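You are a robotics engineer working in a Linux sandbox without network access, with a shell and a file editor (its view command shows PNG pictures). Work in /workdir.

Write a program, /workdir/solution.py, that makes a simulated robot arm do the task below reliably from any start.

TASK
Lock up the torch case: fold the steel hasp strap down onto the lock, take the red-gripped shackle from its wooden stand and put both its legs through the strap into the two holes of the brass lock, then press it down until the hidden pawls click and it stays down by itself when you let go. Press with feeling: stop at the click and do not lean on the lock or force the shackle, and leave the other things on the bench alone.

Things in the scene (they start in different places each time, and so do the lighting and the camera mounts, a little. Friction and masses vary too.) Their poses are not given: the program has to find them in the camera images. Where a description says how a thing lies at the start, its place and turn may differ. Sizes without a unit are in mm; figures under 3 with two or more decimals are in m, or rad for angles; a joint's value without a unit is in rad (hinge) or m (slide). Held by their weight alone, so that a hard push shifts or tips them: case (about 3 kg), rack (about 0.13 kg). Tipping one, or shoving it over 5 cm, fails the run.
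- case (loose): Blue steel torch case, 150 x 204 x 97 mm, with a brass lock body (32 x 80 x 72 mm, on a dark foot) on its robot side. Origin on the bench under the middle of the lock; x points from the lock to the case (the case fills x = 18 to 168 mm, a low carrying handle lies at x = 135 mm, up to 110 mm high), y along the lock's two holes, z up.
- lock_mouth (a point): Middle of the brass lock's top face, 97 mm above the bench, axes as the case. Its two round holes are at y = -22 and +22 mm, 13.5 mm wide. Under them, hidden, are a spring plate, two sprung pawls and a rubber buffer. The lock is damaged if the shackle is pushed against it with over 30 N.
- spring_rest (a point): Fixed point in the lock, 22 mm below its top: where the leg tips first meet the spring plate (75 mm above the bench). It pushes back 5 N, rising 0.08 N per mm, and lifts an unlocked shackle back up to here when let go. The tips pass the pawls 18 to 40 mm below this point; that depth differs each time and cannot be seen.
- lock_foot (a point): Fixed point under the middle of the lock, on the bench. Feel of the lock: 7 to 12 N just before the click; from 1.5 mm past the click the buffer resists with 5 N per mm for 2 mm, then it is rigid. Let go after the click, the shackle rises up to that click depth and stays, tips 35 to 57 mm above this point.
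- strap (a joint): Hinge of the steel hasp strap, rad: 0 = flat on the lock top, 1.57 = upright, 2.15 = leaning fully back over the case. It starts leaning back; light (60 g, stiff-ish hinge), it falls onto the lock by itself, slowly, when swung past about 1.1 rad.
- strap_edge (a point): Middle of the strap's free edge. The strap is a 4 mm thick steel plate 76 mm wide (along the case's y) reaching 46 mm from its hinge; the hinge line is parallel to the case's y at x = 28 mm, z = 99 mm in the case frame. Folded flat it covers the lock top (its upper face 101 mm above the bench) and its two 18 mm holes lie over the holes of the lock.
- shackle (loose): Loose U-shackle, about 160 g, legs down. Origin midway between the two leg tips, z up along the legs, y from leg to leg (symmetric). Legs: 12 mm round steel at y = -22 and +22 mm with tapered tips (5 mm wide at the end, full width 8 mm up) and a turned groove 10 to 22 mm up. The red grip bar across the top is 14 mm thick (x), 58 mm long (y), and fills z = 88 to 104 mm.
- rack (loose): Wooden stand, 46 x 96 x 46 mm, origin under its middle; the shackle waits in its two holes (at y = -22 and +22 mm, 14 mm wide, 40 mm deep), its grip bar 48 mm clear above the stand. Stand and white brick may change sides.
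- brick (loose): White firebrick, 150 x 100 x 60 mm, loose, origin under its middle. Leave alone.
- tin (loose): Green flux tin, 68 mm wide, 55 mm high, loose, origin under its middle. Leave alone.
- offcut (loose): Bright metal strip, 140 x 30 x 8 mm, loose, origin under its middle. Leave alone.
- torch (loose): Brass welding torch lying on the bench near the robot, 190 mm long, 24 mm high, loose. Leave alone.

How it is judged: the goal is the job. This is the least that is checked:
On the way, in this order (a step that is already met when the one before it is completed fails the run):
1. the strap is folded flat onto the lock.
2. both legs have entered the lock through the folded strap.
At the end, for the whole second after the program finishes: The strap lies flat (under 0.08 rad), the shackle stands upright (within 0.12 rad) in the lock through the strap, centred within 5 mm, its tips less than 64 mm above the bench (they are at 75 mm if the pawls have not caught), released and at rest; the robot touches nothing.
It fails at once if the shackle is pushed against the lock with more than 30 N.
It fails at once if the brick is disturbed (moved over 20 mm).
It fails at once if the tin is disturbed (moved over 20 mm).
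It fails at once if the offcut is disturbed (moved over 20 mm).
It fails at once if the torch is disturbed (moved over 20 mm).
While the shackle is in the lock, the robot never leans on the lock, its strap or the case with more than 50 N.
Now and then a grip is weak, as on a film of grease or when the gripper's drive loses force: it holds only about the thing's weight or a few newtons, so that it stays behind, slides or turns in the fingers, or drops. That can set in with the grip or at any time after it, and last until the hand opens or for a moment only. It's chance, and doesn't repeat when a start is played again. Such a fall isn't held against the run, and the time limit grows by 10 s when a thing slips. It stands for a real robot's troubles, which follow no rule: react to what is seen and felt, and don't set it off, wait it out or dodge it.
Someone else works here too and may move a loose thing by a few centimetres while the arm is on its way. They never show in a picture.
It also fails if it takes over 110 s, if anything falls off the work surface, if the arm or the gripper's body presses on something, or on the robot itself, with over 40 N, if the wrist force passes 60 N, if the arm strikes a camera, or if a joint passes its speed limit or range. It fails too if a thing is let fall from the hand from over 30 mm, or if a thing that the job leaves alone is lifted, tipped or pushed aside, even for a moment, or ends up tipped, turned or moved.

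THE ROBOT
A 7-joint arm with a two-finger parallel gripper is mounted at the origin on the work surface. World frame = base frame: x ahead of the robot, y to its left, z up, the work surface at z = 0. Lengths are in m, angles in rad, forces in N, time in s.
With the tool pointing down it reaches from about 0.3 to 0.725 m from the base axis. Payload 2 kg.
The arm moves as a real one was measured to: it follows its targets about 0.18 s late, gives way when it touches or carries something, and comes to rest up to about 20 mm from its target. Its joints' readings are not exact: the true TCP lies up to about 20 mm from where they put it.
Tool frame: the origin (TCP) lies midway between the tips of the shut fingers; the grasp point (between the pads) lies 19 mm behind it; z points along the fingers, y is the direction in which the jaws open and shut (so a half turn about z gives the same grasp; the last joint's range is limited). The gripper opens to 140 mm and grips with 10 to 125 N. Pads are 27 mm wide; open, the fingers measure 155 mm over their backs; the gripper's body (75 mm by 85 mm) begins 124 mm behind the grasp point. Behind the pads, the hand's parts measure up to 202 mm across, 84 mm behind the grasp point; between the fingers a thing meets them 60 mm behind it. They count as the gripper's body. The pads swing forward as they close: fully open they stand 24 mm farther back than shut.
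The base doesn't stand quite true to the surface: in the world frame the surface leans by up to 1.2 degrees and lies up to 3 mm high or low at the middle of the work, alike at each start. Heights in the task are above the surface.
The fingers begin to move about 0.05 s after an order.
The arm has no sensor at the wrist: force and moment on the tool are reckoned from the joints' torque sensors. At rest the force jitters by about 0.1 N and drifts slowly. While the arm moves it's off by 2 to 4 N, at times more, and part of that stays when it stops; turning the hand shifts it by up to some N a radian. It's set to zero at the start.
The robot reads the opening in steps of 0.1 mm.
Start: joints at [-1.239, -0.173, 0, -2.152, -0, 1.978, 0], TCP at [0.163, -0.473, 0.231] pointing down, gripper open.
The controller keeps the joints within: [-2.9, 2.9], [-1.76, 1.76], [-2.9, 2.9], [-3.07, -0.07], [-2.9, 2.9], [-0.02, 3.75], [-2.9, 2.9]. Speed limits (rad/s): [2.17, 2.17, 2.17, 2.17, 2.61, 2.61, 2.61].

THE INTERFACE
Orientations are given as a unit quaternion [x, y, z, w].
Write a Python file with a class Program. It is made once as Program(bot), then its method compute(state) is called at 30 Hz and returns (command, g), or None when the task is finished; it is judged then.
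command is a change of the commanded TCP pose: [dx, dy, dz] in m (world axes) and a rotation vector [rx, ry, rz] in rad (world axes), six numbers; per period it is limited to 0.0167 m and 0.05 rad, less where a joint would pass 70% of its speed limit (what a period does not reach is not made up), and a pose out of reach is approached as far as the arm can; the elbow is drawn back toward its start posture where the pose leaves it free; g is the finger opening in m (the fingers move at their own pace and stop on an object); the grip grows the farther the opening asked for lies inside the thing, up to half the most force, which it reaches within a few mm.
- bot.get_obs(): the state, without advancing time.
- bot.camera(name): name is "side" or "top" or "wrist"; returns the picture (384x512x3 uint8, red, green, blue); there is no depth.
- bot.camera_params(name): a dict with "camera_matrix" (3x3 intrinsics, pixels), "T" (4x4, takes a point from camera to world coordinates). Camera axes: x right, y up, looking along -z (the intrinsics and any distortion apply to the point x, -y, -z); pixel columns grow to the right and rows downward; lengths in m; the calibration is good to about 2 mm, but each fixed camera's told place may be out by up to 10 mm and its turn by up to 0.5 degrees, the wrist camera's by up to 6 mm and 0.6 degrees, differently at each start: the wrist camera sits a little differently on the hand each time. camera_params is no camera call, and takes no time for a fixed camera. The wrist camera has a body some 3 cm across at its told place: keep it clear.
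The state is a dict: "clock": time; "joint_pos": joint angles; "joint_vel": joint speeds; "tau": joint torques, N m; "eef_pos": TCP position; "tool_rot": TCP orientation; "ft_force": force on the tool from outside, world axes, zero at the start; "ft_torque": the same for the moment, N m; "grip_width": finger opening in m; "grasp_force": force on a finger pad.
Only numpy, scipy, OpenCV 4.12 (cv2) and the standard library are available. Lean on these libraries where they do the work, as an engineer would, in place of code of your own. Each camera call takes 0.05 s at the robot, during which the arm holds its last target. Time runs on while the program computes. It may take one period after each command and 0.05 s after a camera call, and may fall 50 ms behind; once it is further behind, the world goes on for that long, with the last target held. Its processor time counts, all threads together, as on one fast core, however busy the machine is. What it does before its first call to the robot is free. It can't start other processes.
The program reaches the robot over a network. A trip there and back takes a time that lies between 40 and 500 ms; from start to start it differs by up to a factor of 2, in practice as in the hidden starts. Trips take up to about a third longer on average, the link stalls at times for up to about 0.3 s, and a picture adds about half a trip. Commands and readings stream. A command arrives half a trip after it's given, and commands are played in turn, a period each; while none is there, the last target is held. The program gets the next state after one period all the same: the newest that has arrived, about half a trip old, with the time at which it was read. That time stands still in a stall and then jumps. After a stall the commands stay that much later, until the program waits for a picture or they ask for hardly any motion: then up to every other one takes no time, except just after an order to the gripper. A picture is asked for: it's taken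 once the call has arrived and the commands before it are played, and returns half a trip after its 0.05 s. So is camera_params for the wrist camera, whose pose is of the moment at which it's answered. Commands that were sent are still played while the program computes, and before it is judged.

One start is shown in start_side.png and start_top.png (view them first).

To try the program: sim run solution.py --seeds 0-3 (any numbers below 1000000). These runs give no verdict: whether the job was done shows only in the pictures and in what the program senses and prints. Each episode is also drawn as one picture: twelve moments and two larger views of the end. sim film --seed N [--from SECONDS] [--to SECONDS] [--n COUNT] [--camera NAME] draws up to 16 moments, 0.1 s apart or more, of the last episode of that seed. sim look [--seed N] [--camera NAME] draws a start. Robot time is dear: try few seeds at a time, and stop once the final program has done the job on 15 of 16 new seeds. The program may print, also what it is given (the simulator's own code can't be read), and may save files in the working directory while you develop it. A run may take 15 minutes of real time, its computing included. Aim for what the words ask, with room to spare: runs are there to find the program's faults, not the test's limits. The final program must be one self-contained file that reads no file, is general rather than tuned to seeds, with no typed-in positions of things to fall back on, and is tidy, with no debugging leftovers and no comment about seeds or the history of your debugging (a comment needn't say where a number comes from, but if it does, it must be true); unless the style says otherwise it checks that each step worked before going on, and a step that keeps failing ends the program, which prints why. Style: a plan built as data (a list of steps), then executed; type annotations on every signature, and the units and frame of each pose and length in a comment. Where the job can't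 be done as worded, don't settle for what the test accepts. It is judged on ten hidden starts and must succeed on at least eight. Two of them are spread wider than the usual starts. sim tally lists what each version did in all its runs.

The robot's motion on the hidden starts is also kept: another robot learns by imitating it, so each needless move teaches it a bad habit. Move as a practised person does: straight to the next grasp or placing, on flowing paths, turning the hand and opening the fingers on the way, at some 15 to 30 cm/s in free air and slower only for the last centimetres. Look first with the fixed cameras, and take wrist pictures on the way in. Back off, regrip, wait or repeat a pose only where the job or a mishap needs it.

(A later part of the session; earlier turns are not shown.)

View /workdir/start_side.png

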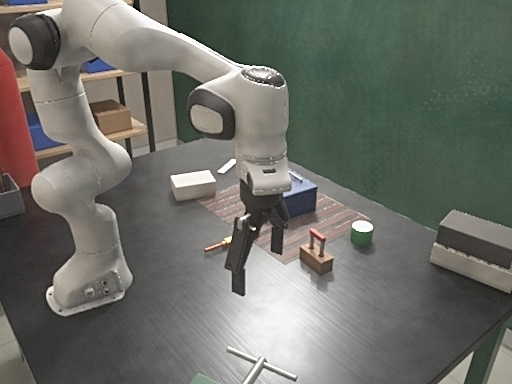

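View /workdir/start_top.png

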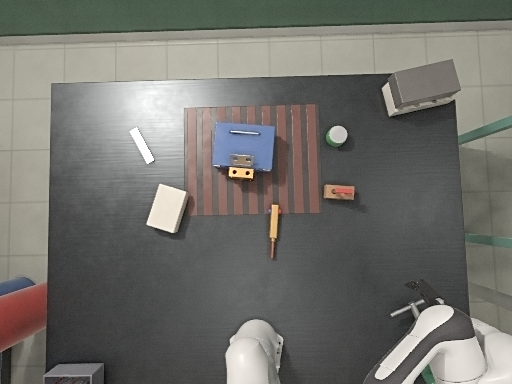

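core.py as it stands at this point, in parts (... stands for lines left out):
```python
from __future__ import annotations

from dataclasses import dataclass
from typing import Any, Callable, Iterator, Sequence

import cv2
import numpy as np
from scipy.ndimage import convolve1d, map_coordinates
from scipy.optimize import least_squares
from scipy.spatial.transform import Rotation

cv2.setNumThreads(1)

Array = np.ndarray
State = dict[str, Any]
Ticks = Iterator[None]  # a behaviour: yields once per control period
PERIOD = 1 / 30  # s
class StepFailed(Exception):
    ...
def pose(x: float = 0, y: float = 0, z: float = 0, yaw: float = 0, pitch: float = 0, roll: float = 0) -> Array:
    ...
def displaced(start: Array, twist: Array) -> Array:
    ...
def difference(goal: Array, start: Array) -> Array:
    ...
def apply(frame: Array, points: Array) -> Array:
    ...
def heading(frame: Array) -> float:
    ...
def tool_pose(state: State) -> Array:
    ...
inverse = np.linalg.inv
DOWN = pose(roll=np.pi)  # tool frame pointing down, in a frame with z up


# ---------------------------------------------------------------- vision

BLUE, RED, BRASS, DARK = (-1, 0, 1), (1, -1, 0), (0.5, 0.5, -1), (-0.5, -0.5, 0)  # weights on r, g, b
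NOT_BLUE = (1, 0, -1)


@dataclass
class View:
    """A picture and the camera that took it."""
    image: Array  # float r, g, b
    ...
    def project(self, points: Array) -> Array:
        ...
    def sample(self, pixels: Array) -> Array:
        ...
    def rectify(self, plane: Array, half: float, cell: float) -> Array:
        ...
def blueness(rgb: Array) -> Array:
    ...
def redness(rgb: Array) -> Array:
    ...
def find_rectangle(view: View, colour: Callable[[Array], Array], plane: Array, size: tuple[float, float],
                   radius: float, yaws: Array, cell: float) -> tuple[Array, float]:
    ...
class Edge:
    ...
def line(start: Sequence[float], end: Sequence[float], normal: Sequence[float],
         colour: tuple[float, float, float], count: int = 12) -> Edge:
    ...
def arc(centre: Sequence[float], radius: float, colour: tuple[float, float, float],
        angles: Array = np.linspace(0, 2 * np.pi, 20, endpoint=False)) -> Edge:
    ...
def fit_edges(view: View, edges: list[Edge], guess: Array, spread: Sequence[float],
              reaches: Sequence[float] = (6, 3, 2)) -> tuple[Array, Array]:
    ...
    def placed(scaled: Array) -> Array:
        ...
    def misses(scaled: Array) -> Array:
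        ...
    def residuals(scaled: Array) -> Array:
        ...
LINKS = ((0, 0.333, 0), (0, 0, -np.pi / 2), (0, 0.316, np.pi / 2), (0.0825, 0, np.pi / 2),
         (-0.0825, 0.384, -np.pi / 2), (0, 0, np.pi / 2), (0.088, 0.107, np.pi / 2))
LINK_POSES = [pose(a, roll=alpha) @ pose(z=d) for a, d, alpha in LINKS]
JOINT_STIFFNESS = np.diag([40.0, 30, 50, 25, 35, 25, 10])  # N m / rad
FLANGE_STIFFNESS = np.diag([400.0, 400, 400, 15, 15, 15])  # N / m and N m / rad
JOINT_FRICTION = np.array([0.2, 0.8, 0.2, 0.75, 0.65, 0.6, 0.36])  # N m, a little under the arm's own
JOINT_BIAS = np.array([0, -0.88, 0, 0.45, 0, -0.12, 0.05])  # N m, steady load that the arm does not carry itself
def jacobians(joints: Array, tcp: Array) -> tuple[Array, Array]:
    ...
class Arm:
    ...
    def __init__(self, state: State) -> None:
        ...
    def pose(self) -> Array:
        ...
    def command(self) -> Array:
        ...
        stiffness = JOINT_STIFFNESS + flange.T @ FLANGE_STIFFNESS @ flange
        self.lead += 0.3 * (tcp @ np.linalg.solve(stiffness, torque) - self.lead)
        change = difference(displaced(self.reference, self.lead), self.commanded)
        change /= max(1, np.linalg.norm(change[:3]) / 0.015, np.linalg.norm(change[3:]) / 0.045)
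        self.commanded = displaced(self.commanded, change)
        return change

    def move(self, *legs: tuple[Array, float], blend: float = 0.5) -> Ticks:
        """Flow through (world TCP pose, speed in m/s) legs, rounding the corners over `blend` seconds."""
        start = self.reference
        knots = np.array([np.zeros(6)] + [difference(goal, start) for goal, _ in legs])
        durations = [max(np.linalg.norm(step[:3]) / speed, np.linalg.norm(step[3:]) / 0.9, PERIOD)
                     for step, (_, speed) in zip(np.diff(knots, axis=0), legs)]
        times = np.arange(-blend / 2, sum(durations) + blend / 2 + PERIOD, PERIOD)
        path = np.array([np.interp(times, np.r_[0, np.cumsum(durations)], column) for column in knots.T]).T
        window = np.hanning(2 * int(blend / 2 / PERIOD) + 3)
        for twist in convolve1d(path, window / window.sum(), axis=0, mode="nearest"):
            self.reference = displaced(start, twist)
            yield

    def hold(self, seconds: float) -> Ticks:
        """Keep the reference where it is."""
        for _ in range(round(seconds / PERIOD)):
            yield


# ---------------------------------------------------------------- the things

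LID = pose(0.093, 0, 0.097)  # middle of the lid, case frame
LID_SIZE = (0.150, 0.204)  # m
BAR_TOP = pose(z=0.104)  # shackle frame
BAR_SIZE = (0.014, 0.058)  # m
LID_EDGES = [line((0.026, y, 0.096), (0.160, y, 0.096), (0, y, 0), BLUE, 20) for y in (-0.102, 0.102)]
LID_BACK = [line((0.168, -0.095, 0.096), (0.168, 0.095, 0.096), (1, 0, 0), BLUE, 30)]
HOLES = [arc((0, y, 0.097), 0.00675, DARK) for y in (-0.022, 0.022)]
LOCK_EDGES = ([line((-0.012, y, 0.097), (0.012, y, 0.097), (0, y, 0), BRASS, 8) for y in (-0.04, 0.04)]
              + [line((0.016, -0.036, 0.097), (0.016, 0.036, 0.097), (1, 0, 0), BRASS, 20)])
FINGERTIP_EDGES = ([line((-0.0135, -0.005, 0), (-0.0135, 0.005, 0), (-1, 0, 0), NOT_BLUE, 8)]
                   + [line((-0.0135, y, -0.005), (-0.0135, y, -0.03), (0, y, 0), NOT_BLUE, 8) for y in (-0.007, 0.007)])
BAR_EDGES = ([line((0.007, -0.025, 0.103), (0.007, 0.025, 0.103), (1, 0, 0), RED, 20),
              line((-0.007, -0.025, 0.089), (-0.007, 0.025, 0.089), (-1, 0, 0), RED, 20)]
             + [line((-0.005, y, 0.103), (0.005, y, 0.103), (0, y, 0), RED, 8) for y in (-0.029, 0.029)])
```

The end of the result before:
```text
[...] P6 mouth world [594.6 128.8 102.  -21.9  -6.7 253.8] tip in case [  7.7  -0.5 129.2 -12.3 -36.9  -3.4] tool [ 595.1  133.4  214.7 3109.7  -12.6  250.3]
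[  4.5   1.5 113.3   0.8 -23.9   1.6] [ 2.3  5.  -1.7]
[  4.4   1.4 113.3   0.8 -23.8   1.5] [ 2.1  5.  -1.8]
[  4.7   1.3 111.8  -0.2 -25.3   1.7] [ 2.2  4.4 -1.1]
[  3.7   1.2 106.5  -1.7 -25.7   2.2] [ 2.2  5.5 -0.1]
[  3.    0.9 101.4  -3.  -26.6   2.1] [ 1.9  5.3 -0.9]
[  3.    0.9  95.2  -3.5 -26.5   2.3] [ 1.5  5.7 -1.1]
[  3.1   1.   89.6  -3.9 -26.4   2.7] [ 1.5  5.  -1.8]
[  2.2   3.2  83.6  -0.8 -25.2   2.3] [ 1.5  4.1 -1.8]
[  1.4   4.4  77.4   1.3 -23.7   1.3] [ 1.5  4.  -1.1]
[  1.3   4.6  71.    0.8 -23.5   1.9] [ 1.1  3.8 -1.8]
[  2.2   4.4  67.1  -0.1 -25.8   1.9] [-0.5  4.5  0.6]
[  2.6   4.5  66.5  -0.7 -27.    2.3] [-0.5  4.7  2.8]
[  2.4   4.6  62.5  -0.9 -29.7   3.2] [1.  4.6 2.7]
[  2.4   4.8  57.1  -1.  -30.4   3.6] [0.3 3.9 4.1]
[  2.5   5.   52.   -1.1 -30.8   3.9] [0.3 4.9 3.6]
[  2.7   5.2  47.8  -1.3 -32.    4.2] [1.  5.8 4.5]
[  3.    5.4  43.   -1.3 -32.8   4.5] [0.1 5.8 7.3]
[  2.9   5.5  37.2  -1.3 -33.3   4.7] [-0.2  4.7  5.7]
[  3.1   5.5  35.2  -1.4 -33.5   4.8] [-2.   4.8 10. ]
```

```bash
cd /workdir; python3 - <<'E'
s=open('core.py').read()
head=s[:s.index('# ---------------------------------------------------------------- the things')]
doc='''"""Lock the torch case: fold the strap, fetch the shackle, put it into the lock and press until it latches.

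Units are m, rad, N and s. A pose is a 4x4 matrix that takes points from a thing's frame to its parent's.
"World" is the robot's base frame as its joints read it; the case, shackle and tool frames are the task's.
"""
'''
tail='''# ---------------------------------------------------------------- the things

# Case frame, m.
LID = pose(0.093, 0, 0.097)
LID_SIZE = (0.150, 0.204)
STRAP_TOP = 0.101  # height of the folded strap
SPRING_REST = 0.075  # height of the leg tips when they meet the spring plate
CLICK_TOP, CLICK_BOTTOM = 0.057, 0.035  # heights of the leg tips between which the pawls catch
LID_EDGES = ([line((0.026, y, 0.096), (0.160, y, 0.096), (0, y, 0), BLUE, 20) for y in (-0.102, 0.102)]
             + [line((0.168, -0.095, 0.096), (0.168, 0.095, 0.096), (1, 0, 0), BLUE, 30)])
LOCK_EDGES = ([arc((0, y, 0.097), 0.00675, DARK) for y in (-0.022, 0.022)]
              + [line((-0.012, y, 0.097), (0.012, y, 0.097), (0, y, 0), BRASS, 8) for y in (-0.04, 0.04)]
              + [line((0.016, -0.036, 0.097), (0.016, 0.036, 0.097), (1, 0, 0), BRASS, 20)])
NEAR_HALF = np.linspace(0.45 * np.pi, 1.55 * np.pi, 14)  # rad, the part of a circle that faces the wrist camera
STRAP_EDGES = ([arc((0, y, STRAP_TOP), 0.009, DARK, NEAR_HALF) for y in (-0.022, 0.022)]
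               + [line((-0.018, -0.034, STRAP_TOP), (-0.018, 0.034, STRAP_TOP), (-1, 0, 0), STEEL, 20)])

# Shackle frame, m.
BAR_TOP = pose(z=0.104)
BAR_MIDDLE = pose(z=0.096)
BAR_SIZE = (0.014, 0.058)
LEG_EDGES = [arc((0, y, 0.008), 0.006, NOT_BLUE, NEAR_HALF) for y in (-0.022, 0.022)]
GRIP = pose(z=0.078) @ DOWN  # TCP, with the pads on the two ends of the bar so that both legs stay in view
SHACKLE_WEIGHT = 1.6  # N
RACK_FLOOR = 0.006  # m, height of the leg tips above the bench in the stand

# Tool frame, m: the outline of the shut fingertips as the wrist camera sees it.
FINGERTIP = np.array([-0.0135, 0, 0])
FINGERTIP_EDGES = ([line((-0.0135, -0.005, 0), (-0.0135, 0.005, 0), (-1, 0, 0), NOT_BLUE, 8)]
                   + [line((-0.0135, y, -0.005), (-0.0135, y, -0.03), (0, y, 0), NOT_BLUE, 8) for y in (-0.007, 0.007)])
SHUT, GRIPPING, HOLDS, OPEN = 0.0, 0.045, 0.051, 0.090  # m, finger openings; under HOLDS the hand is empty
FAST, NEAR = 0.28, 0.13  # m/s, in free air and close to things
FIXED = 1e-5  # spread of a coordinate that a fit must not change


def bar_edges(view: View, shackle: Array) -> list[Edge]:
    """The grip bar's outline (two long sides, two ends) seen from above, for the world pose `shackle`."""
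    eye = apply(inverse(shackle), view.camera[:3, 3])
    sides = [(x, 0.089 if eye[0] / x > 1 else 0.103) for x in (-0.007, 0.007)]
    ends = [(y, 0.089 if eye[1] / y > 1 else 0.103) for y in (-0.029, 0.029)]
    return ([line((x, -0.025, z), (x, 0.025, z), (x, 0, 0), RED, 16) for x, z in sides]
            + [line((-0.005, y, z), (0.005, y, z), (0, y, 0), RED, 8) for y, z in ends])


def locate_case(view: View, guess: Array, marks: list[Edge]) -> tuple[Array, float]:
    """World pose of the case near `guess` in a wrist picture, and the share of `marks` that was seen."""
    lid, contrast = find_rectangle(view, blueness, guess @ LID, LID_SIZE, 0.08, np.arange(-0.3, 0.31, 0.05), 0.004)
    if contrast < 0.2:
        raise StepFailed("the case is not in the wrist picture")
    edges = marks + LID_EDGES
    fits = [fit_edges(view, edges, start, (0.01, 0.01, 0.012, 0.015, 0.015, 0.05), (10, 6, 3, 2))
            for start in (lid @ inverse(LID), guess)]
    case, shares = max(fits, key=lambda fit: fit[1].sum())
    return case, float(shares[:len(marks)].mean())


def strap_is_flat(view: View, case: Array) -> bool:
    """Whether the strap hides the brass top of the lock and leaves the lid behind its hinge bare."""
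    y = np.linspace(-0.012, 0.012, 7)
    lock, lid = (view.sample(view.project(apply(case, np.array([[(x, v, 0.097) for v in y] for x in xs]))))
                 for xs in (np.linspace(-0.012, 0.012, 7), np.linspace(0.042, 0.060, 7)))
    yellow = (lock[..., 0] - lock[..., 2]) / (lock.sum(-1) + 30)
    return bool(np.median(yellow) < 0.1 and blueness(lid).mean() > 0.6)


def locate_standing_shackle(view: View, guess: Array, radius: float, height_spread: float) -> Array:
    """World pose of the upright shackle within `radius` (m) of `guess`, at its height give or take the spread (m)."""
    bar, contrast = find_rectangle(view, redness, guess @ BAR_TOP, BAR_SIZE, radius, np.arange(-0.6, 0.61, 0.1), 0.002)
    if contrast < 0.04:
        raise StepFailed("the red bar is not in the wrist picture")
    start = bar @ inverse(BAR_TOP)
    shackle, shares = fit_edges(view, bar_edges(view, start), start, (0.01, 0.01, height_spread, FIXED, FIXED, 0.1))
    if shares.min() < 0.4:
        raise StepFailed("the red bar does not look like that of a standing shackle")
    return shackle


def locate_held_shackle(view: View, guess: Array) -> Array:
    """World pose of the shackle in the fingers, from a picture with the blue lid behind its legs."""
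    fits = [fit_edges(view, LEG_EDGES + bar_edges(view, guess)[:2], start, (0.005, 0.002, 0.006, 0.005, 0.04, 0.02),
                      (8, 5, 3, 2))
            for start in (guess @ BAR_MIDDLE @ pose(pitch=swing) @ inverse(BAR_MIDDLE) for swing in (0, -0.1, 0.1))]
    shackle, shares = max(fits, key=lambda fit: fit[1].sum())
    if shares[:2].mean() < 0.5 or shares[2:].mean() < 0.5:
        raise StepFailed("the shackle's legs cannot be made out")
    return shackle


# ---------------------------------------------------------------- the job

@dataclass(frozen=True)
class Step:
    """One step of the plan. If it fails, the plan goes on from the step named `resume`."""
    name: str
    action: Callable[[], Ticks]
    resume: str
    needed: Callable[[], bool] = lambda: True
    tries: int = 3


class Program:
    """Builds the plan and plays it, one control period per call."""

    def __init__(self, bot: Any) -> None:
        self.bot = bot
        self.arm = Arm(bot.get_obs())
        wrist = bot.camera_params("wrist")
        self.intrinsics = wrist["camera_matrix"]  # wrist camera, pixels
        self.mount = inverse(self.arm.pose) @ wrist["T"]  # wrist camera, tool frame
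        self.case = np.eye(4)  # world, set by the survey
        self.shackle = np.eye(4)  # world, where it last stood; set by the survey
        self.grip = GRIP  # TCP in the shackle frame while it is held
        self.in_lock = False  # the legs are in the lock
        self.press_force = 13.0  # N, the most that the press may build up
        self.ticks = self.execute([
            Step("survey the bench", self.survey, "survey the bench"),
            Step("reach behind the strap", self.reach_behind_strap, "reach behind the strap"),
            Step("fold the strap", self.fold_strap, "reach behind the strap"),
            Step("reach for the shackle", self.reach_for_shackle, "reach for the shackle"),
            Step("grip the shackle", self.grip_shackle, "reach for the shackle"),
            Step("carry it to the lock", self.carry, "reach for the shackle", lambda: not self.in_lock),
            Step("aim the legs", self.aim, "carry it to the lock", lambda: not self.in_lock),
            Step("insert and press", self.press, "carry it to the lock"),
            Step("let go and check", self.let_go, "reach for the shackle"),
        ])

    def compute(self, state: State) -> tuple[Array, float] | None:
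        """The next pose change (m, rad, world) and finger opening (m), or None when the plan has ended."""
        self.arm.state = state
        try:
            next(self.ticks)
        except StopIteration:
            return None
        return self.arm.command(), self.arm.opening

    def execute(self, plan: list[Step]) -> Ticks:
        """Run the steps in turn, going back after a failure, until all are done or one keeps failing."""
        names = [step.name for step in plan]
        failures = dict.fromkeys(names, 0)
        index = 0
        while index < len(plan):
            step = plan[index]
            try:
                if step.needed():
                    yield from step.action()
                index += 1
            except StepFailed as failure:
                failures[step.name] += 1
                print(f"{self.arm.state['clock']:.1f} s: '{step.name}' failed: {failure}")
                if failures[step.name] >= step.tries:
                    print(f"Giving up: '{step.name}' failed {step.tries} times.")
                    return
                index = names.index(step.resume)
        print(f"{self.arm.state['clock']:.1f} s: the case is locked.")

    def wrist_view(self) -> View:
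        """Take a wrist picture; its camera pose is only exact if the arm has come to rest."""
        image = self.bot.camera("wrist")
        self.arm.state = self.bot.get_obs()
        return View(image.astype(np.float32), self.intrinsics, self.arm.pose @ self.mount)

    def upright(self, frame: Array) -> Array:
        """The world pose `frame` stood square to the bench, as the case shows it, and facing away from the robot."""
        turn = (heading(inverse(self.case) @ frame) + np.pi / 2) % np.pi - np.pi / 2
        result = self.case @ pose(yaw=turn)
        result[:3, 3] = frame[:3, 3]
        return result

    def survey(self) -> Ticks:
        """Find the case and the shackle roughly with the top camera."""
        told = self.bot.camera_params("top")
        view = View(self.bot.camera("top").astype(np.float32), told["camera_matrix"], told["T"])
        workspace = pose(x=0.55)  # world: middle of the area within reach, searched to 0.5 m around
        yaws = np.arange(-1.5, 1.6, 0.1)
        lid, blue = find_rectangle(view, blueness, workspace @ pose(z=LID[2, 3]), LID_SIZE, 0.35, yaws, 0.007)
        bar, red = find_rectangle(view, redness, workspace @ pose(z=RACK_FLOOR) @ BAR_TOP, BAR_SIZE, 0.5, yaws[::2], 0.005)
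        if blue < 0.3 or red < 0.025:
            raise StepFailed("the top camera does not show both the blue case and the red bar")
        self.case, self.shackle = lid @ inverse(LID), bar @ inverse(BAR_TOP)
        yield

    def reach_behind_strap(self) -> Ticks:
        """Bring the shut fingers over the lid; there, measure the case and the camera's seat on the hand."""
        arm = self.arm
        arm.opening = SHUT
        hover = self.case @ pose(0.082, 0, 0.172) @ HOOK
        yield from arm.move((hover, FAST))
        yield from arm.hold(SETTLE)
        view = self.wrist_view()
        case, seen = locate_case(view, self.case, LOCK_EDGES)
        error = case[:3, 3] - self.case[:3, 3]
        self.shackle[:3, 3] += error * (0, 0, 1)
        self.case = case
        eye, tip = apply(inverse(case), np.array([view.camera[:3, 3], apply(arm.pose, FINGERTIP)]))
        backdrop = eye + (tip - eye) * (eye[2] - LID[2, 3]) / (eye[2] - tip[2])  # case frame, behind the fingertips
        if not (0.072 < backdrop[0] < 0.16 and abs(backdrop[1]) < 0.08) or seen < 0.4:
            raise StepFailed("the case is not where it was expected")
        fingers, shares = fit_edges(view, FINGERTIP_EDGES, arm.pose, (0.008, 0.008) + (FIXED,) * 4, (14, 6, 2))
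        if shares.min() < 0.5:
            raise StepFailed("the fingertips cannot be made out against the lid")
        self.mount = inverse(fingers) @ view.camera
        self.case = arm.pose @ inverse(fingers) @ case

    def fold_strap(self) -> Ticks:
        """Dip behind the strap, draw it past its balance and glance at it while rising."""
        arm = self.arm
        yield from arm.move((self.case @ pose(0.085, 0, 0.118) @ HOOK, 0.16),
                            (self.case @ pose(0.016, 0, 0.118) @ HOOK, NEAR),
                            (self.case @ pose(0, 0, 0.175) @ DOWN, 0.2), blend=0.4, open_late=OPEN)
        for _ in range(3):
            view = self.wrist_view()
            if strap_is_flat(view, locate_case(view, self.case, STRAP_EDGES)[0]):
                return
            yield from arm.hold(SETTLE)
        raise StepFailed("the strap does not lie flat")

    def reach_for_shackle(self) -> Ticks:
        """Bring the open hand above the bar and measure where it is."""
        arm = self.arm
        arm.opening, arm.force = OPEN, np.zeros(3)
        self.shackle = self.upright(self.shackle)
        hover = pose(z=0.062) @ self.shackle @ GRIP
        if np.abs(difference(hover, arm.reference)[:3]).max() > 0.03:
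            yield from arm.move((hover, FAST))
        yield from arm.hold(SETTLE)
        expected = self.shackle
        self.shackle = locate_standing_shackle(self.wrist_view(), expected, 0.09, 0.005)
        if np.linalg.norm(difference(self.shackle, expected)[:2]) > 0.06:
            raise StepFailed("the shackle is not where it was expected")

    def grip_shackle(self) -> Ticks:
        """Go down around the bar and close on its ends."""
        arm = self.arm
        grasp = self.shackle @ GRIP
        tare = arm.state["ft_force"][2]
        try:
            for _ in chain(arm.move((pose(z=0.042) @ grasp, NEAR), (grasp, 0.1), blend=0.4), arm.hold(0.2)):
                if arm.state["ft_force"][2] - tare > 7:
                    raise StepFailed("a finger came down on something")
                yield
            arm.opening = GRIPPING
            for _ in arm.hold(2.0):
                if arm.state["grasp_force"] > 20 or arm.state["grip_width"] < HOLDS:
                    break
                yield
            if not HOLDS < arm.state["grip_width"] < BAR_SIZE[1] + 0.004:
                raise StepFailed("the fingers did not close on the ends of the bar")
        except StepFailed:
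            arm.opening = OPEN
            yield from arm.move((pose(z=0.062) @ grasp, NEAR))
            raise
        self.grip = GRIP

    def holding(self, motion: Ticks) -> Ticks:
        """Play `motion` for as long as the shackle is between the fingers."""
        for _ in motion:
            if self.arm.state["grip_width"] < HOLDS:
                raise StepFailed("the shackle has slipped out of the fingers")
            yield

    def carry(self) -> Ticks:
        """Lift the shackle and bring it over the lid, against which its seat in the fingers is measured."""
        arm = self.arm
        arm.force = np.array([0, 0, SHACKLE_WEIGHT])
        here = arm.reference @ inverse(self.grip)
        tips = apply(inverse(self.case), here[:3, 3])  # case frame
        goal = self.case @ pose(0.05, np.clip(tips[1], -0.035, 0.035), 0.135)
        legs = []
        if tips[2] < 0.11:
            clear = pose(z=0.08 - tips[2]) @ here  # out of the stand and above the things on the bench
            way = difference(goal, clear)
            share = max(0, 1 - 0.2 / np.linalg.norm(way[:2]))  # of the way, by which it must be above the case
            legs = [(clear, 0.16), (displaced(clear, way * (share, share, 1, share, share, share)), FAST)]
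        yield from self.holding(arm.move(*((shackle @ self.grip, speed) for shackle, speed in legs + [(goal, FAST)])))
        view = self.wrist_view()
        case, _ = locate_case(view, self.case, STRAP_EDGES)
        if np.linalg.norm(difference(case, self.case)[:3]) > 0.015:
            self.case = case
        self.grip = inverse(locate_held_shackle(view, arm.pose @ inverse(self.grip))) @ arm.pose

    def aim(self) -> Ticks:
        """Hold the legs just short of the holes and measure the lock from there."""
        arm = self.arm
        yield from self.holding(chain(arm.move((self.case @ pose(0.006, 0, 0.120) @ self.grip, NEAR), blend=0.4),
                                      arm.hold(SETTLE)))
        view = self.wrist_view()
        expected = self.case
        self.case, seen = locate_case(view, expected, STRAP_EDGES)
        if seen < 0.4:
            raise StepFailed("the strap's holes cannot be made out")
        if np.linalg.norm(difference(self.case, expected)[:2]) > 0.015:
            raise StepFailed("the lock is not where it was expected")

    def press(self) -> Ticks:
        """Slide the legs in and press with a bounded force until they meet the buffer behind the click."""
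        arm = self.arm
        mouth = self.case @ pose(z=STRAP_TOP) @ self.grip  # TCP, world, with the tips level with the strap
        tare = arm.state["ft_force"][2]
        if not self.in_lock:
            yield from self.holding(arm.move((pose(z=0.008) @ mouth, 0.06), blend=0.3))
        start = arm.reference
        trace: list[tuple[float, float]] = []  # height of the tips (m, case frame), force on them (N)
        sunk = 0.0  # m, of the reference below `start`
        for _ in self.holding(arm.hold(12.0)):
            height = arm.pose[2, 3] - mouth[2, 3] + STRAP_TOP
            force = arm.state["ft_force"][2] - tare
            trace.append((height, force))
            before = [f for h, f in trace if h > height + 0.001][-4:]
            stopped = len(trace) > 45 and trace[-45][0] - height < 0.0007
            if height > SPRING_REST + 0.008 and force > 7:
                yield from arm.move((pose(z=0.03) @ mouth, NEAR))
                raise StepFailed("the legs met the strap instead of going into the holes")
            at_buffer = height < CLICK_TOP + 0.002 and force > self.press_force - 3 and force > np.mean(before or [0]) + 3
            if at_buffer or stopped or height < CLICK_BOTTOM - 0.009 or force > self.press_force + 5:
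                break
            limit = start[2, 3] - arm.pose[2, 3] + self.press_force / ARM_STIFFNESS
            sunk = min(sunk + 0.03 * PERIOD, limit)
            arm.reference = pose(z=-sunk) @ start
            yield
        self.in_lock = True

    def let_go(self) -> Ticks:
        """Ease off, open, rise, and look whether the shackle stays down."""
        arm = self.arm
        arm.reference = arm.pose
        yield from arm.hold(0.2)
        arm.opening, arm.force = OPEN, np.zeros(3)
        yield from arm.hold(0.2)
        above = self.case @ pose(z=SPRING_REST + 0.06) @ GRIP
        yield from arm.move((above, 0.2))
        yield from arm.hold(SETTLE)
        view = self.wrist_view()
        self.case, _ = locate_case(view, self.case, STRAP_EDGES)
        self.shackle = locate_standing_shackle(view, self.case @ pose(z=0.06), 0.03, 0.02)
        tips = apply(inverse(self.case), self.shackle[:3, 3])  # case frame
        if tips[2] > (CLICK_TOP + SPRING_REST) / 2:
            self.shackle = self.case @ pose(z=SPRING_REST)
            self.press_force = min(self.press_force + 3, 20)
            raise StepFailed("the shackle came back up")
'''
tail=tail.replace('''FAST, NEAR =''','''HOOK = DOWN @ pose(pitch=0.2)  # tool in the case frame, fingers leaning outward so as to reach a far case
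SETTLE = 0.3  # s, for the arm to catch up with its reference
ARM_STIFFNESS = 0.5e3  # N/m, vertically at the TCP
FAST, NEAR =''')
head=head.replace('from dataclasses import dataclass\n','from dataclasses import dataclass\nfrom itertools import chain\n').replace('import convolve1d, map_coordinates','import convolve1d')
head=head.replace("NOT_BLUE = (1, 0, -1)","NOT_BLUE, STEEL = (1, 0, -1), (0, 0, 1)")
head=head.replace('''blend: float = 0.5) -> Ticks:
        """Flow through (world TCP pose, speed in m/s) legs, rounding the corners over `blend` seconds."""''','''blend: float = 0.5, open_late: float | None = None) -> Ticks:
        """Flow through (world TCP pose, speed in m/s) legs, rounding the corners over `blend` seconds.

        open_late: finger opening (m) to take on during the last leg."""''')
head=head.replace('''        for twist in convolve1d(path, window / window.sum(), axis=0, mode="nearest"):
''','''        for time, twist in zip(times, convolve1d(path, window / window.sum(), axis=0, mode="nearest")):
            if open_late is not None and time > sum(durations) - durations[-1] / 2:
                self.opening = open_late
''')
open('solution.py','w').write(doc+head+tail)
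E
cat > dev_tail.py <<'E'


import pickle, os
_P=Program
def _e6(T): return (np.r_[T[:3,3],Rotation.from_matrix(T[:3,:3]).as_euler('xyz')]*1000).round(1)
np.set_printoptions(suppress=True,linewidth=200)
_fe=fit_edges
class Program(_P):
    def __init__(s,bot):
        s.log=[];s.pics=[];s.tag='';s.ev=[]
        super().__init__(bot); s.mount0=s.mount.copy()
    def execute(s,plan):
        def wrap(st):
            def act():
                s.tag=st.name
                yield from st.action()
                s.ev.append((st.name,s.arm.state['clock'],s.case.copy(),s.shackle.copy(),s.grip.copy(),s.mount.copy()))
            return Step(st.name,act,st.resume,st.needed,st.tries)
        return super().execute([wrap(p) for p in plan])
    def wrist_view(s):
        v=super().wrist_view(); s.pics.append((s.tag,v.image.astype(np.uint8),v.matrix,v.camera,s.arm.pose,s.case.copy(),s.shackle.copy(),s.grip.copy())); return v
    def compute(s,st):
        try: r=super().compute(st)
        except Exception:
            import traceback; traceback.print_exc(); r=None
        s.log.append((st,s.arm.reference.copy(),s.arm.commanded.copy(),s.tag))
        if r is None or len(s.log)%450==0 and st['clock']>60:
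            if not hasattr(s,'fn'):
                import time; s.fn=f'/workdir/data/r{int(time.time()*1000)}.pkl'
            pickle.dump((s.log,s.pics,s.ev,s.mount0),open(s.fn,'wb'))
            if r is None: print(s.fn)
        return r
E
cat > rep.py <<'E'
import pickle,glob,sys
from solution import *
np.set_printoptions(precision=1,suppress=True,linewidth=200)
def e6(T): return np.r_[T[:3,3],Rotation.from_matrix(T[:3,:3]).as_euler('xyz')]*1000
n=int(sys.argv[1]);rows=[]
for f in sorted(glob.glob('data/r1*.pkl'))[-n:]:
    log,pics,ev,m0=pickle.load(open(f,'rb'));E={e[0]:e for e in ev};print(f,[round(e[1],1) for e in ev])
    try:
        print('  mount',e6(ev[-1][5]@inverse(m0))[:2],'top err',(E['reach behind the strap'][2]-E['survey the bench'][2])[:3,3]*1000,'bar err',(E['reach for the shackle'][3]-E['survey the bench'][3])[:3,3]*1000)
        c=E['aim the legs'][2];g=E['aim the legs'][4]
        print('  case',e6(c),'vs P1',e6(inverse(E['reach behind the strap'][2])@c),'inhand',e6(GRIP@inverse(g)))
        L=[l for l in log if l[3]=='insert and press'];t=np.array([e6(inverse(c)@tool_pose(l[0])@inverse(g)) for l in L]);F=np.array([l[0]['ft_force'][2] for l in L]);F0=F[0];F-=F0
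        at=lambda z:t[np.argmax(t[:,2]<z)]
        Fm=max(l[0]['ft_force'][2]-F0 for l in log if l[3] in('insert and press','let go and check'))
        print('  tip@103',at(103),'@82',at(82),'spring z',t[np.argmax((F>3)&(t[:,2]<88)),2].round(1),'end z',t[-1,2].round(1),'F',F[-1].round(1),'Fmax',round(Fm,1))
        e=E['let go and check'];print('  final',e6(inverse(e[2])@e[3]))
    except KeyError as k: print('  missing',k)
    ims=[cv2.resize(p[1][70:290,140:420,::-1],None,fx=.95,fy=.95) for p in pics[:7]]
    rows.append(np.hstack(ims+[ims[0]*0]*(7-len(ims))))
cv2.imwrite('m0.png',np.vstack(rows[-8:]))
if len(rows)>8: cv2.imwrite('m1.png',np.vstack(rows[:-8]))
E
cat solution.py dev_tail.py > dev.py; sim run dev.py --seeds 2-5; python3 rep.py 4
```

View /workdir/m0.png

```text
seed 2: ran (28.58 s, 0.45 s of it while the program computed)
  peaks (forces smoothed over 0.04 s; joint_speed as a share of its limit): {'wrist_N': 13.09, 'joint_speed': 0.47}; upsets: ['case was moved 19 mm at 3.6 s']
  printed:
    22.9 s: 'let go and check' failed: the red bar does not look like that of a standing shackle
    25.5 s: 'reach for the shackle' failed: the red bar is not in the wrist picture
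    26.3 s: 'reach for the shackle' failed: the red bar is not in the wrist picture
    27.1 s: 'reach for the shackle' failed: the red bar is not in the wrist picture
    Giving up: 'reach for the shackle' failed 3 times.
    /workdir/data/r1799217661604.pkl
seed 3: ran (26.22 s, 0.57 s of it while the program computed)
  peaks (forces smoothed over 0.04 s; joint_speed as a share of its limit): {'wrist_N': 11.91, 'joint_speed': 0.48}; upsets: ['case was moved 25 mm at 3.6 s']
  printed:
    10.1 s: 'reach for the shackle' failed: the red bar does not look like that of a standing shackle
    24.6 s: the case is locked.
    /workdir/data/r1799217657447.pkl
seed 4: ran (9.05 s, 0.23 s of it while the program computed)
  peaks (forces smoothed over 0.04 s; joint_speed as a share of its limit): {'wrist_N': 1.77, 'joint_speed': 0.24}
  printed:
    4.6 s: 'reach behind the strap' failed: the case is not where it was expected
    6.0 s: 'reach behind the strap' failed: the case is not where it was expected
    7.5 s: 'reach behind the strap' failed: the case is not where it was expected
    Giving up: 'reach behind the strap' failed 3 times.
    /workdir/data/r1799217618990.pkl
seed 5: ran (25.82 s, 0.57 s of it while the program computed)
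  peaks (forces smoothed over 0.04 s; joint_speed as a share of its limit): {'wrist_N': 12.23, 'joint_speed': 0.48}
  printed:
    24.2 s: the case is locked.
    /workdir/data/r1799217654746.pkl
seed 2 drawn, picture: /workdir/pics/film_7_2.png
seed 3 drawn, picture: /workdir/pics/film_7_3.png
seed 4 drawn, picture: /workdir/pics/film_7_4.png
seed 5 drawn, picture: /workdir/pics/film_7_5.png
4 run
data/r1799217618990.pkl [0.7]
  missing 'reach behind the strap'
data/r1799217654746.pkl [0.8, 5.0, 7.3, 9.8, 11.7, 14.3, 16.4, 21.8, 24.2]
  mount [2.8 1.8] top err [ 13.9 -12.    2.4] bar err [11.  -3.7 -0.5]
  case [ 626.     9.8    1.   -32.3  -12.8 -153.5] vs P1 [  0.8  -1.3  -1.5  -5.9 -10.4  -6.5] inhand [ -2.9   3.5  -3.6   0.5   6.  -10.7]
  tip@103 [  1.5  -2.7 102.5  -2.6   2.3   0.2] @82 [ 0.4  0.8 80.9 -0.2 -2.8  2. ] spring z 70.2 end z 34.6 F 12.5 Fmax 14.7
  final [ 2.3  0.5 33.4  0.  -0.  35.8]
data/r1799217657447.pkl [0.8, 5.1, 7.5, 11.1, 12.9, 15.7, 17.7, 22.2, 24.6]
  mount [-2.7  0.2] top err [-3.3 15.7  5.4] bar err [ 7.8 -9.6  4.3]
  case [ 658.4   82.5    6.   -41.3  -17.9 -141.3] vs P1 [  1.    1.6   0.6  -5.8 -17.9 -16.9] inhand [ -2.2  -0.9  -0.5  -0.3  25.6 -17. ]
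  tip@103 [  0.9   0.8 102.9  -1.3   5.    2.8] @82 [ 0.8  1.4 81.3  1.1 -4.   3.2] spring z 68.3 end z 35.9 F 10.1 Fmax 14.3
  final [ 3.1  0.3 30.7  0.  -0.   8.7]
data/r1799217661604.pkl [0.7, 4.5, 6.8, 9.3, 11.2, 14.0, 15.8, 20.6]
  mount [-6.4  1.1] top err [ 17.5 -17.7   4.8] bar err [ -0.1 -17.    0.8]
  case [ 644.5  -64.6    3.1  -41.4   -7.8 -284.6] vs P1 [  0.7  -2.2  -1.7 -10.   -3.5 -20.7] inhand [-0.9  1.5 -1.3  0.3 26.5  1.8]
  tip@103 [  0.9  -0.3 102.8  -1.1   5.2   2.5] @82 [ 1.   1.3 81.9 -1.4 -4.2  4.2] spring z 82.6 end z 42.8 F 11.7 Fmax 14.2
  missing 'let go and check'
```

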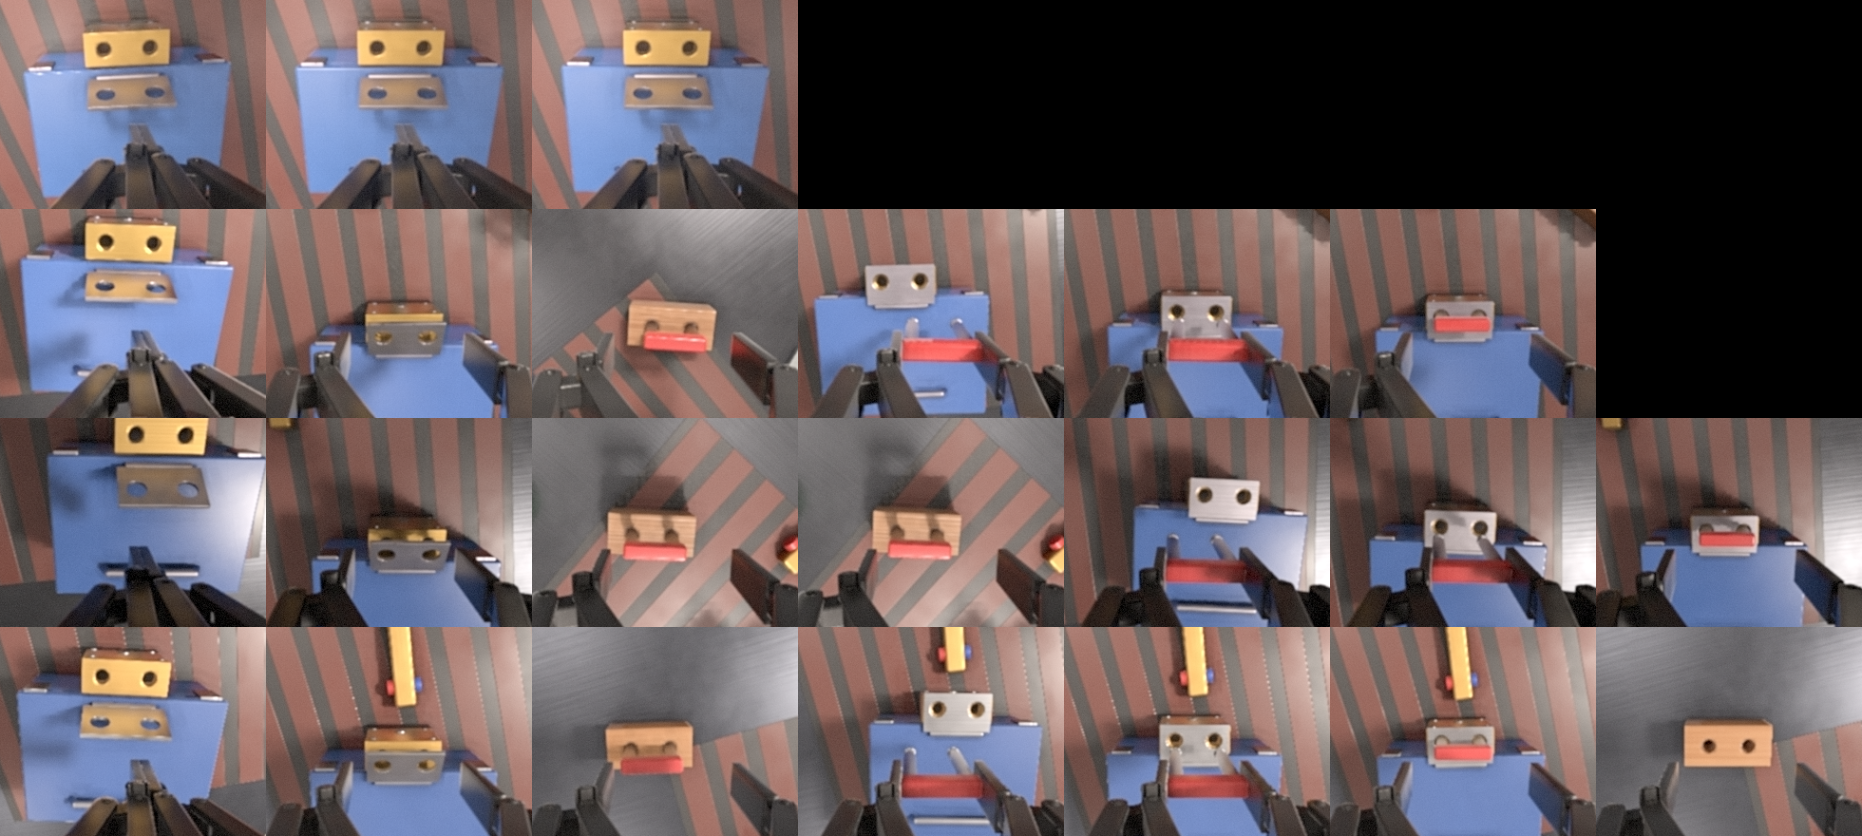

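```bash
cd /workdir; cat > dbg.py <<'E'
import pickle,glob,sys,time
from solution import *
np.set_printoptions(precision=1,suppress=True,linewidth=200)
def e6(T): return np.r_[T[:3,3],Rotation.from_matrix(T[:3,:3]).as_euler('xyz')]*1000
def draw(v,items,box=(170,90,380,260),S=3):
    x0,y0,x1,y1=box;z=cv2.resize(v.image[y0:y1,x0:x1,::-1].astype(np.uint8),None,fx=S,fy=S,interpolation=cv2.INTER_CUBIC)
    for E,T in items:
        for e in E:
            for u,w in v.project(apply(T,e.points)): cv2.circle(z,(int((u-x0+.5)*S),int((w-y0+.5)*S)),1,(0,255,0),-1)
    return z
def allpics(tag,n=999):
    for f in sorted(glob.glob('data/r1*.pkl'))[-n:]:
        log,pics,ev,m0=pickle.load(open(f,'rb'))
        for p in pics:
            if p[0].startswith(tag): yield f[-10:-4],View(p[1].astype(np.float32),p[2],p[3]),p[4],p[5],p[6],p[7]
def sheet(out,c=3,fn='m0.png'):
    out=list(out)
    while len(out)%c: out.append(out[0]*0)
    cv2.imwrite(fn,np.vstack([np.hstack(out[i:i+c]) for i in range(0,len(out),c)]))
E
cat > t8.py <<'E'
from dbg import *
out=[]
for f,v,tool,case,sh,g in allpics('reach behind'):
    c,seen=locate_case(v,case,LOCK_EDGES);print(f,e6(c),seen,fit_edges(v,LOCK_EDGES+LID_EDGES,c,[.001]*6,(2,))[1]*100)
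    h,q=fit_edges(v,LOCK_EDGES[:2],c,(.01,.01,.05,1e-5,1e-5,.05),(2,2));print('   holes only',e6(inverse(c)@h))
    out.append(draw(v,[(LOCK_EDGES+LID_EDGES,c)]))
out=out[2:5]
for tag in('reach for','let go'):
  for f,v,tool,case,sh,g in allpics(tag):
    if tag=='let go': sh=locate_case(v,case,STRAP_EDGES)[0]@pose(z=.042)
    bar,contrast=find_rectangle(v,redness,sh@BAR_TOP,BAR_SIZE,.09,np.arange(-.6,.61,.1),.002)
    if contrast<.04: continue
    s=bar@inverse(BAR_TOP);s,q=fit_edges(v,bar_edges(v,s),s,(.01,.01,1e-5,1e-5,1e-5,.1))
    pr=v.sample(v.project(apply(s,np.array([[(x,y,.103) for y in np.arange(-.035,.0351,.0005)] for x in(-.003,0,.003)])))).mean(0)@RED
    d=pr[:-4]-pr[4:];print(tag,f,contrast,e6(inverse(sh)@s),q*100,'ends',-34+.5*d[:30].argmin(),-34+.5*(len(d)-30+d[-30:].argmax()))
    out.append(draw(v,[(bar_edges(v,s),s)]))
sheet(out)
E
python3 t8.py
```

View /workdir/m0.png

```text
618990 [ 535.4   -4.    -1.4  -17.3  -13.8 -253.8] 0.33999999999999997 [25.  40.  37.5 37.5 35.  80.  80.   0. ]
   holes only [-1.1 -1.5  7.4  0.   0.   6. ]
618990 [ 534.8   -5.2   -0.3  -23.4  -12.2 -252. ] 0.32999999999999996 [40.  40.  37.5 12.5 30.  85.  80.   0. ]
   holes only [-0.6  0.1  4.4  0.   0.   2.5]
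618990 [ 534.8   -5.3   -0.4  -25.9  -12.9 -254.2] 0.36 [35.  40.  37.5 37.5 30.  85.  80.   3.3]
   holes only [-0.   0.  -0.6  0.   0.  -5.9]
654746 [ 622.8   13.4    1.8  -26.4   -2.2 -147.3] 0.93 [ 80.   85.   25.  100.  100.  100.   75.   23.3]
   holes only [ 0.   0.4 -2.8  0.   0.  -1.7]
657447 [ 659.9   80.9    6.   -35.4    0.6 -125. ] 0.85 [100.  100.   62.5 100.  100.  100.   70.   26.7]
   holes only [-0.2  0.4 -1.2 -0.   0.  -1.5]
661604 [ 650.6  -62.5    6.1  -31.5   -3.7 -264. ] 0.8150000000000001 [ 85.  100.   12.5 100.  100.  100.   80.   26.7]
   holes only [ 0.1  0.5 -2.2  0.   0.  -1.4]
reach for 654746 0.13968798518180847 [ 10.1   4.1  -0.   -0.   -0.  -52.4] [100. 100. 100. 100.] ends -29.0 29.0
reach for 657447 0.16062961518764496 [ -0.4 -12.4  -0.    0.   -0.  -37. ] [ 18.8  50.  100.  100. ] ends -29.0 29.5
reach for 657447 0.16043509542942047 [ -0.7 -12.4  -0.    0.   -0.  -22.7] [ 43.8  43.8 100.  100. ] ends -29.0 29.5
reach for 661604 0.1893712431192398 [  3.  -16.6  -0.   -0.   -0.   28.8] [ 18.8 100.   87.5  87.5] ends -28.5 28.5
let go 654746 0.20816096663475037 [ 0.7 -0.4 -0.  -0.  -0.  42.3] [ 50.   56.2 100.  100. ] ends -28.0 28.5
let go 657447 0.20500054955482483 [  0.7  -0.2  -0.   -0.   -0.  -38.2] [62.5 56.2 87.5 50. ] ends -28.5 28.0
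let go 661604 0.19582752883434296 [ 3.1  0.9  0.   0.  -0.  -7.8] [ 25.   62.5 100.   75. ] ends -29.5 30.0
```

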